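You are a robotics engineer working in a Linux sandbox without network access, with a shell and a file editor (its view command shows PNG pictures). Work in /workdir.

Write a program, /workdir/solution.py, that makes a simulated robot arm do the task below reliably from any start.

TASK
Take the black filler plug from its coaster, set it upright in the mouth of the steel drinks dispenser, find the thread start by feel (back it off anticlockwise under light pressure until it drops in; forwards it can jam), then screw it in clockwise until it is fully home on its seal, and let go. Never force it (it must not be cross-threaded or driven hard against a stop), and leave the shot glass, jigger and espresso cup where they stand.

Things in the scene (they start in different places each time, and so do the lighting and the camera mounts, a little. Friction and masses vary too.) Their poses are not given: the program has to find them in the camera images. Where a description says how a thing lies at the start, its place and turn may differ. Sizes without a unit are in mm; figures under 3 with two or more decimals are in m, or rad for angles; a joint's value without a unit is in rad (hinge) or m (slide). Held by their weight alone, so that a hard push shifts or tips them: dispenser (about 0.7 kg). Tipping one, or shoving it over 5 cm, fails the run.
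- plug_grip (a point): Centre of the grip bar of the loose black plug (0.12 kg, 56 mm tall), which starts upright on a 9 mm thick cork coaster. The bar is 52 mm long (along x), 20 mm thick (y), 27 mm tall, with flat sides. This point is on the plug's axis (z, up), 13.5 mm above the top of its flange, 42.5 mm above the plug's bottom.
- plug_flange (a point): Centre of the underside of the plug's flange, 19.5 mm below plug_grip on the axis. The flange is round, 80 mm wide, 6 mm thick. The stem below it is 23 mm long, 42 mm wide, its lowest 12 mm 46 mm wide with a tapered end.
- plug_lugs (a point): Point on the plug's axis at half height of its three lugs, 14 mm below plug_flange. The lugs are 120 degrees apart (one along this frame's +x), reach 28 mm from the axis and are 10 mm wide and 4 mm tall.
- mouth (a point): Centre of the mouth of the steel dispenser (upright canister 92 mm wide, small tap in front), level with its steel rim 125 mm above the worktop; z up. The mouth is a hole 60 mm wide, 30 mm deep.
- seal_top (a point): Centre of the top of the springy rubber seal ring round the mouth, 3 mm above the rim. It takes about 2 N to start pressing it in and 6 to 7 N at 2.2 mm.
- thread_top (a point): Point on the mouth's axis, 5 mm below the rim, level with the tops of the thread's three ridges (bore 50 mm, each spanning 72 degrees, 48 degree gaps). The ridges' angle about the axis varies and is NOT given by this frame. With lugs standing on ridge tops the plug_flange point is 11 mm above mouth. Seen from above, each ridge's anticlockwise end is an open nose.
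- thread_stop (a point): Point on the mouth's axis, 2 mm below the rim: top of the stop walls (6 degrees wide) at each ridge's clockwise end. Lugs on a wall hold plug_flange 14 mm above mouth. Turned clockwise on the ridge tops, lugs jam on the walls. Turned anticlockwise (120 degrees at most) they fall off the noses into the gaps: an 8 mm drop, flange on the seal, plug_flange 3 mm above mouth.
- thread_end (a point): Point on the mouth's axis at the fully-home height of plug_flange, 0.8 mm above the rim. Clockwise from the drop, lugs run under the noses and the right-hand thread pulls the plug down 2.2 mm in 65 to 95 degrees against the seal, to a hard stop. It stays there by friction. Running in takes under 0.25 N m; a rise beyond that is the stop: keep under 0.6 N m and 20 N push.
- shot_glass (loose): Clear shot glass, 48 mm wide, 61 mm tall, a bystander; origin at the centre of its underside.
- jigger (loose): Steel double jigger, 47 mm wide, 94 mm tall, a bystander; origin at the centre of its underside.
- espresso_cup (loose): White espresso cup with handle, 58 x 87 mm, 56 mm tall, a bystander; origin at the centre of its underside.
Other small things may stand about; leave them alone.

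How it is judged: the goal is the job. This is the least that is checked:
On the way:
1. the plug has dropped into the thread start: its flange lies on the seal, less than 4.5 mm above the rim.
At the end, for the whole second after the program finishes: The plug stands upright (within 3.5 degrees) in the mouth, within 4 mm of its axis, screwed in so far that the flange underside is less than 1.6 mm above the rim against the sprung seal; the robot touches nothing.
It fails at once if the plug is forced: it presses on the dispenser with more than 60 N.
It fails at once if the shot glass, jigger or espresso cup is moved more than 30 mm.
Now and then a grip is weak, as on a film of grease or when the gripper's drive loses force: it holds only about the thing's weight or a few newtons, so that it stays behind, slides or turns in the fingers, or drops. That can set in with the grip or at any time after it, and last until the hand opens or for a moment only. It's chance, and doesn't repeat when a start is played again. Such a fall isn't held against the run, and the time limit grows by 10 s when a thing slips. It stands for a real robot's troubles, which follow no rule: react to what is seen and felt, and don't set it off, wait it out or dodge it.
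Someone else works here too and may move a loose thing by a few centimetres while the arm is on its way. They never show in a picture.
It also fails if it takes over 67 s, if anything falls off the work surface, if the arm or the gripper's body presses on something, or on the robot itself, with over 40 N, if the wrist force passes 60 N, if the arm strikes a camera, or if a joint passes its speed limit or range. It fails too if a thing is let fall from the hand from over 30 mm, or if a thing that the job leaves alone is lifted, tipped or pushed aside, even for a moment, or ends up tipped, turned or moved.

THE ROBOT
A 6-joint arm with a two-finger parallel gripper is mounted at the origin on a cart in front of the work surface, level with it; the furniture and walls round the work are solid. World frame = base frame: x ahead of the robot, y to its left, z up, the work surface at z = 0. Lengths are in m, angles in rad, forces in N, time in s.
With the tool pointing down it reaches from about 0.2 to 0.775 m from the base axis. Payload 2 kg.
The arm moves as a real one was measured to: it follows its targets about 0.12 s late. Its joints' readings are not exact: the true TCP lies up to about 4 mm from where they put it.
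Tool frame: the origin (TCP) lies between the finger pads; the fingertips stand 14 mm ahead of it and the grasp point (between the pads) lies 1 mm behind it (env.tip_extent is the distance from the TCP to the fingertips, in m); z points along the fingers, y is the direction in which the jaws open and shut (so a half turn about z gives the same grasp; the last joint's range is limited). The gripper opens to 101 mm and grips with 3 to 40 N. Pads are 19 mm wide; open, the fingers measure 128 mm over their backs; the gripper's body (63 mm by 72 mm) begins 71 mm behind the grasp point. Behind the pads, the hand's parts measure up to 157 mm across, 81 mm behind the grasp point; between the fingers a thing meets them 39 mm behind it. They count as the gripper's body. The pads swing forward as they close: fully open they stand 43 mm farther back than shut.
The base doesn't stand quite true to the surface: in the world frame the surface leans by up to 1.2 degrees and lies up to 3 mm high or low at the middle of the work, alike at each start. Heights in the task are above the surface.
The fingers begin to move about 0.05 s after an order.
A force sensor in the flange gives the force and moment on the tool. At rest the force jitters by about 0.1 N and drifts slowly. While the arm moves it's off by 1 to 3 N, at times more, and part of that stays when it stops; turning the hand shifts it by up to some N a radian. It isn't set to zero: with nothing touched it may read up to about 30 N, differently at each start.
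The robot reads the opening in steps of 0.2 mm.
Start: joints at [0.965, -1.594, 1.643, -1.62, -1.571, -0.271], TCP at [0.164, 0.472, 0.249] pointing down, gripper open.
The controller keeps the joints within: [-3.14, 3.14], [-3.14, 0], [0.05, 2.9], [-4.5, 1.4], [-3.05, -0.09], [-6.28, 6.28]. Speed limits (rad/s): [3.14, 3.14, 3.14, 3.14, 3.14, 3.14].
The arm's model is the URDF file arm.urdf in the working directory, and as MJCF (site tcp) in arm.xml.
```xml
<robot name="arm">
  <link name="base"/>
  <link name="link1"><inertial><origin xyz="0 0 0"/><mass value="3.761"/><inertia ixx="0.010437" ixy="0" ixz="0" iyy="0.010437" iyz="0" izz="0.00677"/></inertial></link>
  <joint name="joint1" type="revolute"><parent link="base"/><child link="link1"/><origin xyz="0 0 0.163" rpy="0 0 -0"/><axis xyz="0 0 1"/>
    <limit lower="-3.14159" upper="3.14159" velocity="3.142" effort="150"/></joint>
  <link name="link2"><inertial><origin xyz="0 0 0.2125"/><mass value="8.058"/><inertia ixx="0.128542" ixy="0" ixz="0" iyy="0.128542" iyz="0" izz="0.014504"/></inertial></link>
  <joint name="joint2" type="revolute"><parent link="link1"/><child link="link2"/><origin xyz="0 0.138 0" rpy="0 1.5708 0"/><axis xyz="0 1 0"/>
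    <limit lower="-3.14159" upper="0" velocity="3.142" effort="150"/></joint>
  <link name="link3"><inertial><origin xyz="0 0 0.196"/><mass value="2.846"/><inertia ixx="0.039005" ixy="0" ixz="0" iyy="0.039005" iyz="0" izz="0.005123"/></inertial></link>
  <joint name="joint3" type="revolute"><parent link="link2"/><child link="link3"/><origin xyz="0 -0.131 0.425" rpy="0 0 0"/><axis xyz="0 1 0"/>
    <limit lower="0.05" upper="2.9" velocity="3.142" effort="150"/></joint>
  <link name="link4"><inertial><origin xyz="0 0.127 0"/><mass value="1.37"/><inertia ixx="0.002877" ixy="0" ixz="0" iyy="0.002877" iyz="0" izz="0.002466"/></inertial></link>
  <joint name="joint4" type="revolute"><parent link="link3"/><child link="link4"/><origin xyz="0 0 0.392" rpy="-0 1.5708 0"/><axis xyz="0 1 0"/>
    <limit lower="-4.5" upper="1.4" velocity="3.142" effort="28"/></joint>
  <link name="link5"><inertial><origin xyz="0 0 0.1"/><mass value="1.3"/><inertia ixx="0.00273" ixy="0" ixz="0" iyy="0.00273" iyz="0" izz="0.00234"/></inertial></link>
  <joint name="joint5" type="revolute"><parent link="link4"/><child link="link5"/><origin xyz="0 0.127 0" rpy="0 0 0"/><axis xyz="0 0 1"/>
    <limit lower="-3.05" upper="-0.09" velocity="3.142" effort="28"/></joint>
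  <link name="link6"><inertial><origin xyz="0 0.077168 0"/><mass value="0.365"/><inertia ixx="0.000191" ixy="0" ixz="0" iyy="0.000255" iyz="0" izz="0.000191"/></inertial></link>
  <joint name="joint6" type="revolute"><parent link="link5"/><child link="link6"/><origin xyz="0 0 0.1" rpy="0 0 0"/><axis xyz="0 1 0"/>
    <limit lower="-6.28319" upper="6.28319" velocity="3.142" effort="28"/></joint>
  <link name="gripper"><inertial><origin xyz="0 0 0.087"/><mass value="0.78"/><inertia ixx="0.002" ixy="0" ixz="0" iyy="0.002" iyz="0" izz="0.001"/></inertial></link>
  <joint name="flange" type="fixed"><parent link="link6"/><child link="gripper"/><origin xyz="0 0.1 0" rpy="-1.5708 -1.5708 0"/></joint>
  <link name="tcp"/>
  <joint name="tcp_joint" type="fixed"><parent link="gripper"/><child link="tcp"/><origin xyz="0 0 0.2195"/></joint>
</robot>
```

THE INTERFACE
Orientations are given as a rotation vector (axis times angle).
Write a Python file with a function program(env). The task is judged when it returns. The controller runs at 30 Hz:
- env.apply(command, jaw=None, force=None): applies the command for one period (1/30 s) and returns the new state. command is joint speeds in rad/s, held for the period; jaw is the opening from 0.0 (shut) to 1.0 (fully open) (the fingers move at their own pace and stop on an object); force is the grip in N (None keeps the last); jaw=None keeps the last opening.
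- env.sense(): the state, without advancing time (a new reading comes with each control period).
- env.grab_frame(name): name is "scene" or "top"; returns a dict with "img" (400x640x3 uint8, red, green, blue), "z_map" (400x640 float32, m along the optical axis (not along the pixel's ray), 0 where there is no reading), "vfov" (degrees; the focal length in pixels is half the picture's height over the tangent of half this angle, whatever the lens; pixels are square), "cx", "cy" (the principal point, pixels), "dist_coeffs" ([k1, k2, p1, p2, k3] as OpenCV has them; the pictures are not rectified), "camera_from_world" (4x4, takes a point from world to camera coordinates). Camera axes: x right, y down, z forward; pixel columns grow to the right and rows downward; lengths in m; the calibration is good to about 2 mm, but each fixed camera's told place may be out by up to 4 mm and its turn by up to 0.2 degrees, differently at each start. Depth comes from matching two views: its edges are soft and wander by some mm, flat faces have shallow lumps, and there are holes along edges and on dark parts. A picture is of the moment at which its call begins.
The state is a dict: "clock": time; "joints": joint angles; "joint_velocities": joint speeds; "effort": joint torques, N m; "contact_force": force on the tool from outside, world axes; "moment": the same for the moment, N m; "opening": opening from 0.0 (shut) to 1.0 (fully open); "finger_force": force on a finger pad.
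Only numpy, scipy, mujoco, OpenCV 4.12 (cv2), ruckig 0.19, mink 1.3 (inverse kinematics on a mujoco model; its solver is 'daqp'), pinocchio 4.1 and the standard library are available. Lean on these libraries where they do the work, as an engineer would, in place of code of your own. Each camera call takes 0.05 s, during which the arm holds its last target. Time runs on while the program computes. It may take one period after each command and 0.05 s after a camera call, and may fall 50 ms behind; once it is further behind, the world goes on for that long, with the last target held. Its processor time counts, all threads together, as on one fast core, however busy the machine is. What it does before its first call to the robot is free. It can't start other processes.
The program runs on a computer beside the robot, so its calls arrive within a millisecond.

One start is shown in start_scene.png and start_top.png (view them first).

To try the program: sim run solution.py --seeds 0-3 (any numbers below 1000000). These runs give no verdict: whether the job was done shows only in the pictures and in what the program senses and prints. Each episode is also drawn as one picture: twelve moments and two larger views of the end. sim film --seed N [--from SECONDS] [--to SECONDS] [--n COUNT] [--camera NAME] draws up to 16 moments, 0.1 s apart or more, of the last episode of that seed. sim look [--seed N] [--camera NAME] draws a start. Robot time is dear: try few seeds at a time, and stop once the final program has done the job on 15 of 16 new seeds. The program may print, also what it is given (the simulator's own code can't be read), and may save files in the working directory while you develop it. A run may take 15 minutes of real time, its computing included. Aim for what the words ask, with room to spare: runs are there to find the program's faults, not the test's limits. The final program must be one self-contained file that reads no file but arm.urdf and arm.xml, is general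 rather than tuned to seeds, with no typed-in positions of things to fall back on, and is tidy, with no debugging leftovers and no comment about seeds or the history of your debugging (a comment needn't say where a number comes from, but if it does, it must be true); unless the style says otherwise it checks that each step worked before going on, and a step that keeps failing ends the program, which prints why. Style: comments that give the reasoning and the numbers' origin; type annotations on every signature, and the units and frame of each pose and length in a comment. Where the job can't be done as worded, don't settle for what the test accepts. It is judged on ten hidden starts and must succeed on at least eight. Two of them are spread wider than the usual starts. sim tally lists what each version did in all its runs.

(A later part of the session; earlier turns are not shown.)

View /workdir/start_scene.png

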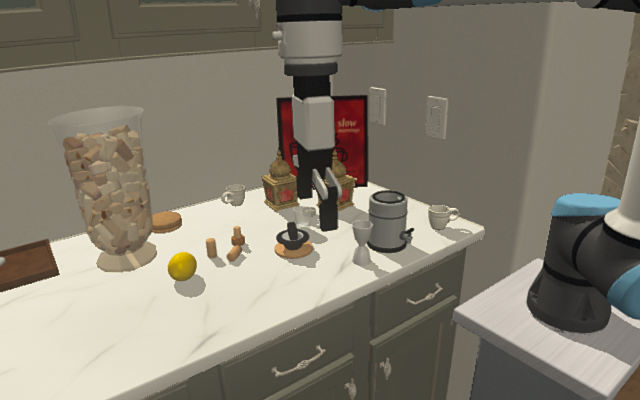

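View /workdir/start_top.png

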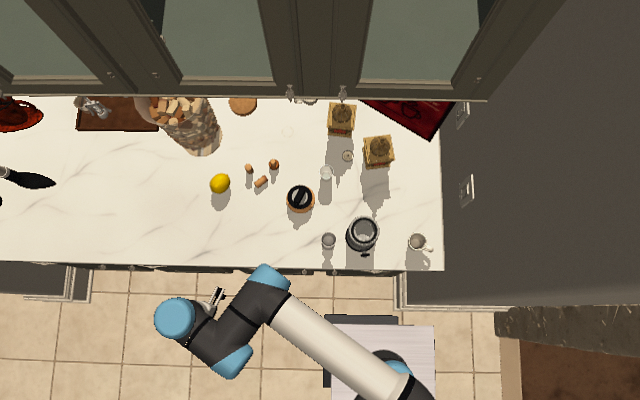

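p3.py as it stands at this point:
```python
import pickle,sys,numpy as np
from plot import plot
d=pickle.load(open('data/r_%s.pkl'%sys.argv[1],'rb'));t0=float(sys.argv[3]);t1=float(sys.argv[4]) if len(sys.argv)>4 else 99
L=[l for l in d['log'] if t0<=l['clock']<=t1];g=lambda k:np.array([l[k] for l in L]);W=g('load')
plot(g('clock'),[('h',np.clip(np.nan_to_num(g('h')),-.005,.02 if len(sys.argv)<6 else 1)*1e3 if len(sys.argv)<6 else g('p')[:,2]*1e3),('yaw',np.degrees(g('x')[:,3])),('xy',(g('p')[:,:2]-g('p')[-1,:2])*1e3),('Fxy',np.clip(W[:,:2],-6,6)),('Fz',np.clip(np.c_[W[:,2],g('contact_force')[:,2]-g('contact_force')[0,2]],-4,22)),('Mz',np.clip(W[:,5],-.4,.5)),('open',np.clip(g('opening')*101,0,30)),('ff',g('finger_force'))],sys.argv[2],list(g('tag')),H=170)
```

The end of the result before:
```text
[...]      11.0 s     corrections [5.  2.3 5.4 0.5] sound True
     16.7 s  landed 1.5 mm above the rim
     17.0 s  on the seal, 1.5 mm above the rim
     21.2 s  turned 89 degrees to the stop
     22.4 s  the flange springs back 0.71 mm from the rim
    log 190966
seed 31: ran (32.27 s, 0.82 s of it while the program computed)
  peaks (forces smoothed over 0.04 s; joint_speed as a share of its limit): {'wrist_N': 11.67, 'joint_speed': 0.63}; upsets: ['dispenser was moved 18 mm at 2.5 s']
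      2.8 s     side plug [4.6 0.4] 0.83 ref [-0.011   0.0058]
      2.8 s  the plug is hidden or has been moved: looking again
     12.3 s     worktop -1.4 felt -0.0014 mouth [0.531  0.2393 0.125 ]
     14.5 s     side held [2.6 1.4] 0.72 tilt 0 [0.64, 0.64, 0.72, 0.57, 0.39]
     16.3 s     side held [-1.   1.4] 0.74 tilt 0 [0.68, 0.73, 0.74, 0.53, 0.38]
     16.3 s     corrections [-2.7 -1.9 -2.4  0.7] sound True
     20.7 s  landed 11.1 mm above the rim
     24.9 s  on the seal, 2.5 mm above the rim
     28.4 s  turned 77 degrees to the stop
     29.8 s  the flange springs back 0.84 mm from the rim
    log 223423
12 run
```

```bash
cd /workdir; python p3.py 212779 pics/a.png 12 29; sim film --seed 24 --from 12 --to 29 --n 8; (sed '/# DEV/d' solution.py; cat <<'E'

def program(env):
    j=Job(env);print('R',*j.mouth[:2].round(3),*j.plug[0][:2].round(3),round(j.plan.overhang(j.plug[0][1]),3))
E
) > look.py; sim run look.py --seeds 100-159 > look.txt; grep -c " R " look.txt; grep -i "error\|Failure" look.txt; python - <<'E'
import re,numpy as np
t=open('look.txt').read();A=np.array([[float(x) for x in (a+' '+b).split()] for a,b in re.findall(r'seed (\d+): ran.*?\n.*?\n.*?\n\s+R (.*)',t)])
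def cap(x,y):
    r=np.hypot(x,y);a=np.arctan2(y,x)-np.arcsin(.134/r);return (np.sqrt(r*r-.134**2)-.1)*np.sin(a)+.007*np.cos(a)-.06
print(len(A),A.min(0),A.max(0))
for k in(1,3):
    c=cap(A[:,k],A[:,k+1]);i=np.argsort(c)[:6];print(np.c_[A[i,0],A[i,k:k+2],c[i]].round(3).tolist())
print(A[np.argsort(-A[:,1])[:3]].tolist(),A[np.argsort(-A[:,3])[:3]].tolist())
E
```

View /workdir/pics/a.png

```text
picture: /workdir/pics/part_1_24.png
59
seed 146: stopped at 0.30 s: the program stopped with an error, or used up its computing time (0.3 s, 0.05 s of it while the program computed)
        raise Failure("the top camera does not show both the plug and the dispenser's mouth")
    program.Failure: the top camera does not show both the plug and the dispenser's mouth
59 [ 1.00e+02  3.94e-01 -8.40e-02  3.81e-01 -6.00e-02  6.39e-01] [159.      0.591   0.453   0.601   0.448   0.674]
[[120.0, 0.488, -0.084, -0.216], [100.0, 0.57, -0.044, -0.194], [111.0, 0.543, -0.035, -0.185], [117.0, 0.424, -0.031, -0.17], [139.0, 0.575, 0.006, -0.156], [133.0, 0.521, 0.01, -0.149]]
[[114.0, 0.477, -0.06, -0.197], [142.0, 0.519, -0.052, -0.196], [156.0, 0.455, -0.055, -0.191], [110.0, 0.47, -0.039, -0.181], [152.0, 0.451, -0.023, -0.168], [151.0, 0.513, -0.009, -0.163]]
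[[147.0, 0.591, 0.246, 0.466, 0.039, 0.666], [145.0, 0.585, 0.138, 0.406, 0.344, 0.663], [118.0, 0.579, 0.299, 0.494, 0.165, 0.641]] [[111.0, 0.543, -0.035, 0.601, 0.213, 0.645], [123.0, 0.465, 0.247, 0.592, 0.124, 0.645], [150.0, 0.504, 0.038, 0.582, 0.297, 0.645]]
```

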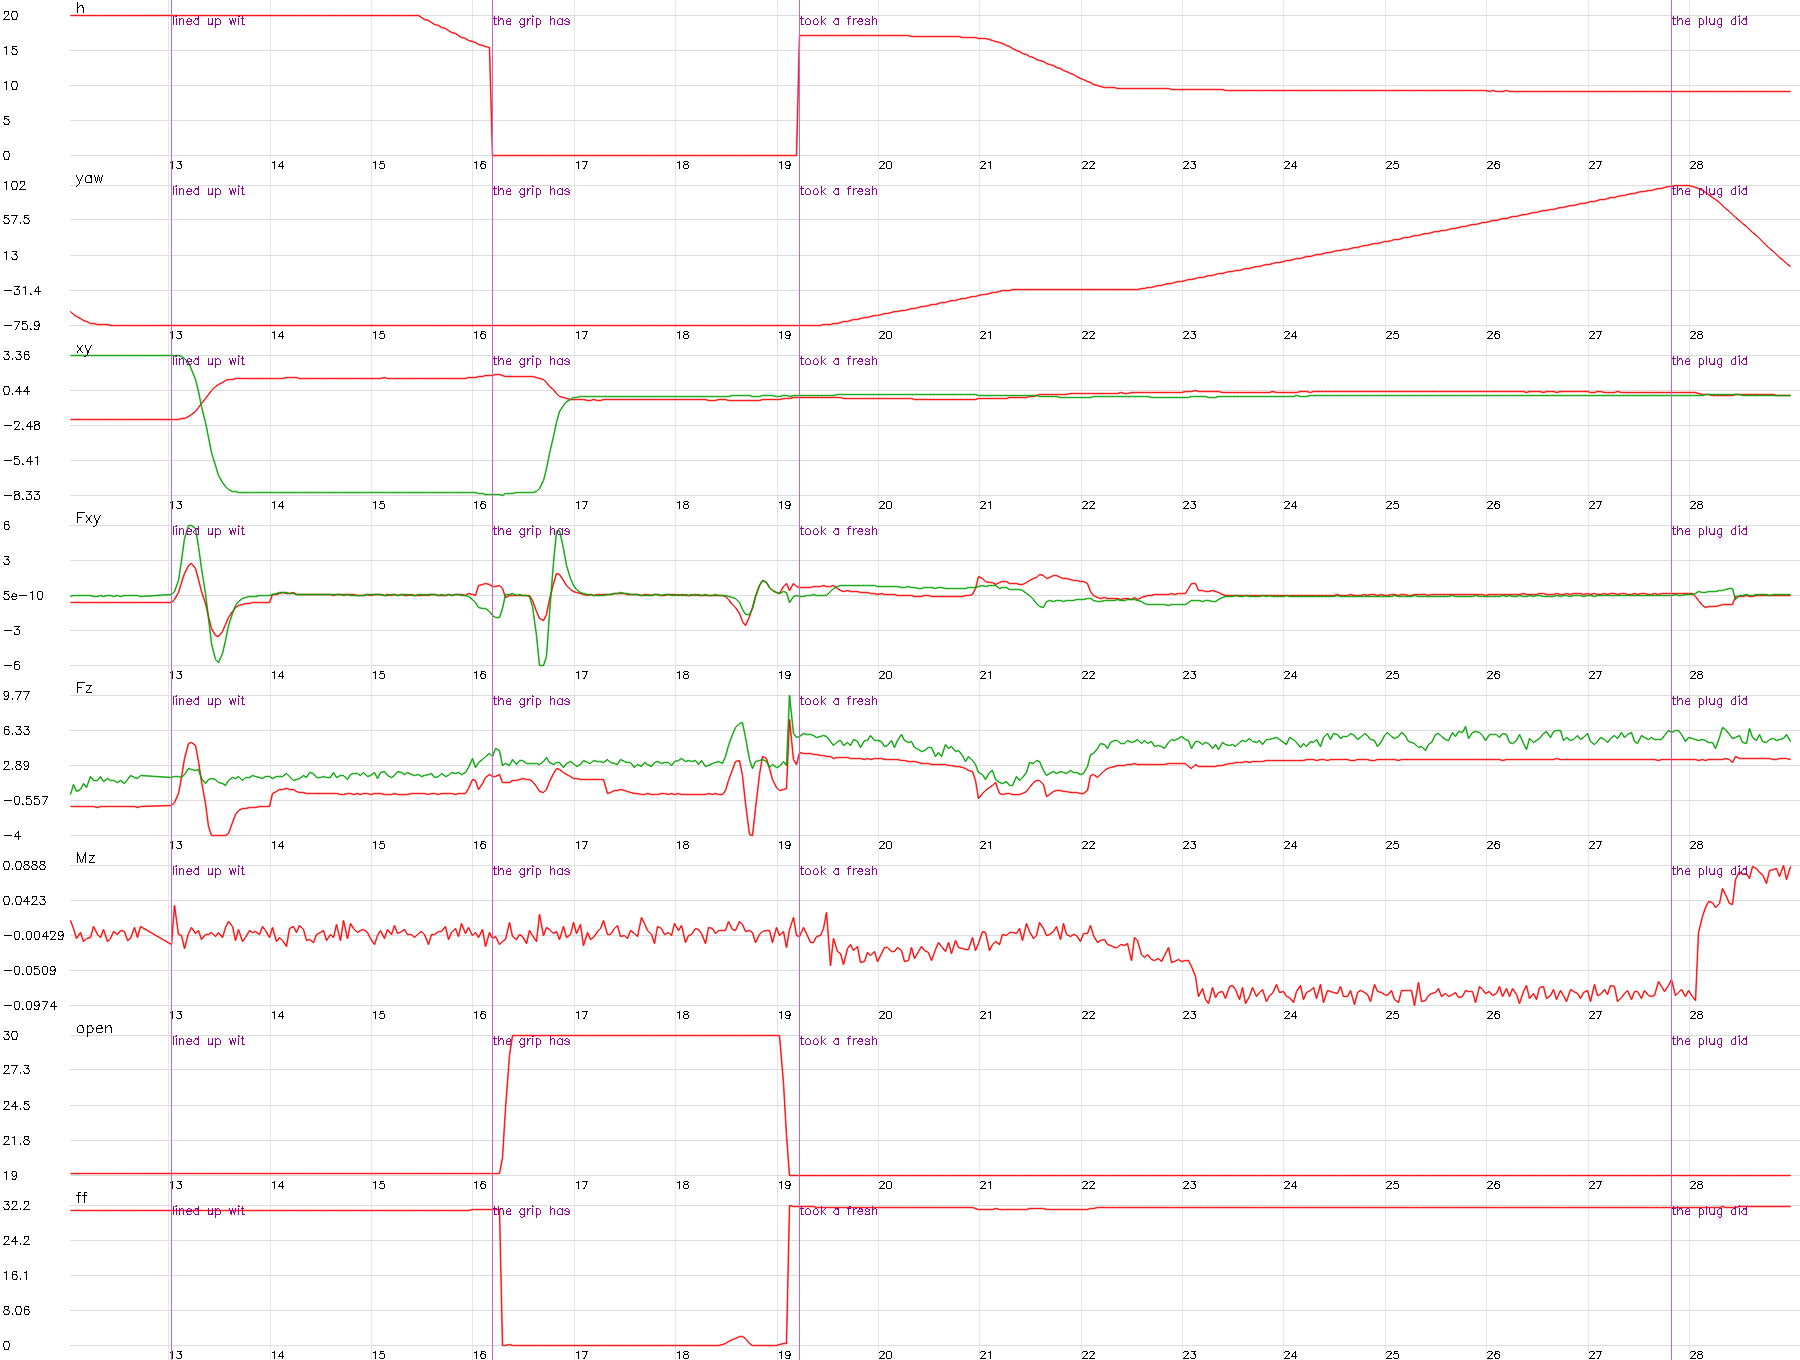

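```bash
cd /workdir; python - <<'E'
import pickle,numpy as np,mujoco
np.set_printoptions(precision=4,suppress=True,linewidth=200)
d=pickle.load(open('data/r_217559.pkl','rb'));L=d['log']
m=mujoco.MjModel.from_xml_path('arm.xml');dd=mujoco.MjData(m)
for l in L[-9:]:
    dd.qpos[:]=l['joints'];mujoco.mj_kinematics(m,dd);print('%.2f'%l['clock'],l['p'][:3],l['effort'][0].round(1),dd.body('link4').xpos,dd.body('link4').xmat.reshape(3,3)[:,1])
E
rm data/g_*1[0-9][0-9].none 2>/dev/null; (cat solution.py; cat <<'E'

def program(env):
    import pickle
    pickle.dump([env.grab_frame('top') for i in range(3)],open('data/miss.pkl','wb'));j=Job(env)
E
) > look.py; sim run look.py --seeds 146 | head -8; sim look --seed 146 --camera top
```

View /workdir/pics/part_1_24.png

```text
8.72 [0.54   0.0448 0.1958] 0.3 [ 0.4229 -0.056   0.5182] [ 0.1474  0.9891 -0.    ]
8.75 [0.5426 0.03   0.1957] 1.5 [ 0.4226 -0.0676  0.5183] [0.174  0.9847 0.    ]
8.78 [0.5452 0.0154 0.1957] 3.0 [ 0.4224 -0.0789  0.5186] [0.1997 0.9799 0.    ]
8.82 [0.5477 0.0013 0.1958] 4.6 [ 0.4224 -0.0899  0.5188] [0.2241 0.9746 0.    ]
8.85 [ 0.5503 -0.0121  0.1958] 6.0 [ 0.4226 -0.1003  0.5191] [ 0.2467  0.9691 -0.    ]
8.88 [ 0.5528 -0.0245  0.1958] 6.8 [ 0.4231 -0.11    0.5193] [0.2671 0.9637 0.    ]
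8.92 [ 0.5553 -0.0358  0.1958] 7.4 [ 0.4238 -0.1188  0.5194] [0.2853 0.9584 0.    ]
8.95 [ 0.5577 -0.0459  0.1958] 7.7 [ 0.4247 -0.1267  0.5196] [0.301  0.9536 0.    ]
8.95 [ 0.5577 -0.0459  0.1958] 7.7 [ 0.4247 -0.1267  0.5196] [0.301  0.9536 0.    ]
seed 146: stopped at 0.47 s: the program stopped with an error, or used up its computing time (0.47 s, 0.07 s of it while the program computed)
  peaks (forces smoothed over 0.04 s; joint_speed as a share of its limit): {'wrist_N': 0.02, 'joint_speed': 0.0}
  printed:
    Traceback (most recent call last):
      File "/workdir/look.py", line 909, in program
        pickle.dump([env.grab_frame('top') for i in range(3)],open('data/miss.pkl','wb'));j=Job(env)
                                                                                            ~~~^^^^^
      File "/workdir/look.py", line 465, in __init__
picture: /workdir/pics/look_1.png
```

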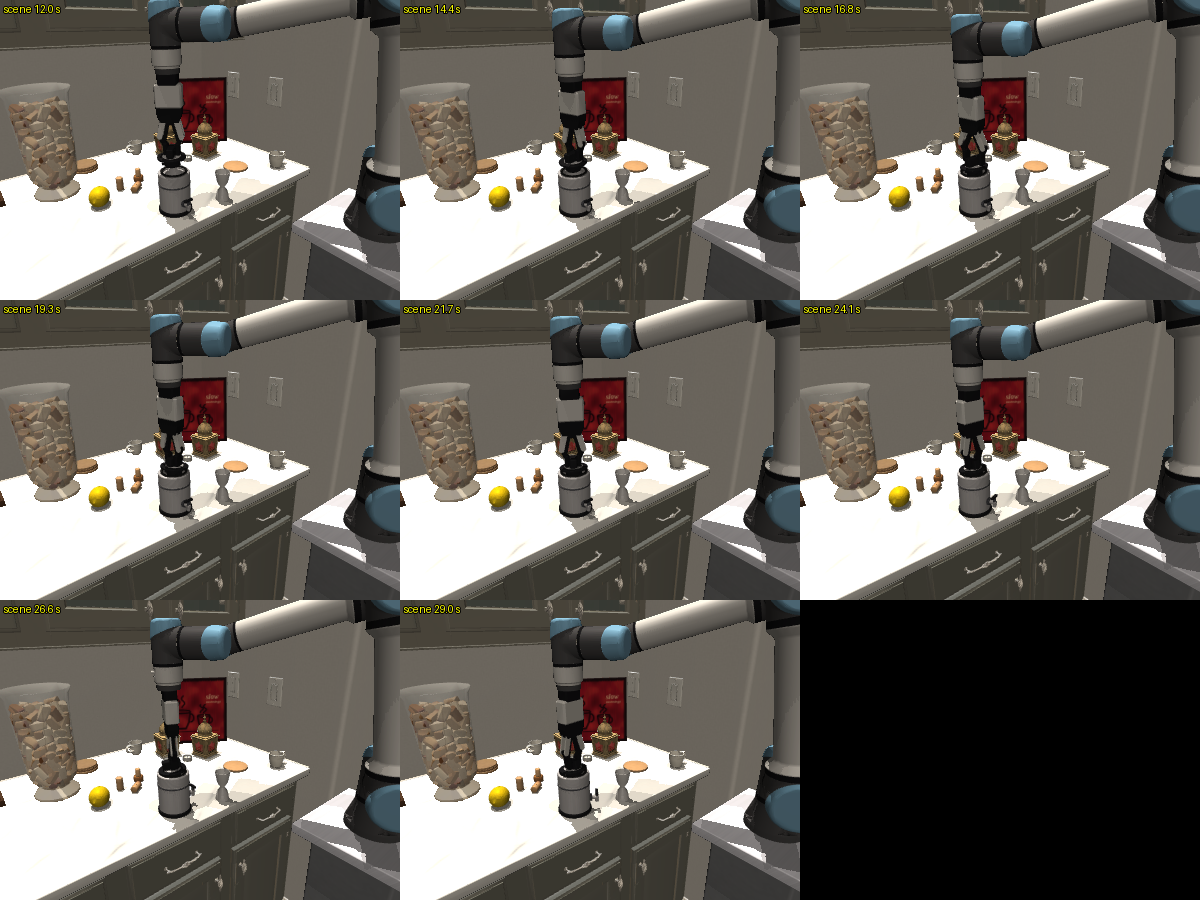

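```bash
cd /workdir; cat > t5.py <<'E'
import pickle,numpy as np,cv2,solution as S
class E:
    def __init__(s,f):s.f=list(f)
    def grab_frame(s,n):return s.f.pop()
F=pickle.load(open('data/miss.pkl','rb'));v=S.View(E(F),'top',np.eye(4),3);v.refer_to(S.table_frame(S.fit_worktop(v.cloud())));p=S.Plan(v)
print(p.find_mouth(),p.find_plug([.032]))
im=F[0]['img'][150:280,230:430];a=cv2.resize(im,None,fx=5,fy=5,interpolation=cv2.INTER_CUBIC)[...,::-1]
d=pickle.load(open('data/r_212779.pkl','rb'));print([(round(t,1),n) for t,n,f in d['frames']])
r=[cv2.resize(d['frames'][i][2]['img'][150:280,230:330],None,fx=5,fy=5,interpolation=cv2.INTER_CUBIC)[...,::-1] for i in(1,4,5,-1)]
cv2.imwrite('pics/a.png',np.vstack([np.hstack([a,a*0]),np.hstack(r)]))
E
python t5.py
```

View /workdir/pics/a.png

```text
   plug? 0.032 [0.4812 0.3599] 37 0.54 0.74 0.0378
[0.52079916 0.12250891 0.125     ] None
[(0.1, 'top'), (0.2, 'scene'), (2.8, 'scene'), (10.1, 'scene'), (10.9, 'scene'), (12.8, 'scene'), (32.7, 'top'), (32.8, 'scene'), (34.5, 'scene'), (41.5, 'scene'), (42.2, 'scene'), (44.0, 'scene')]
```

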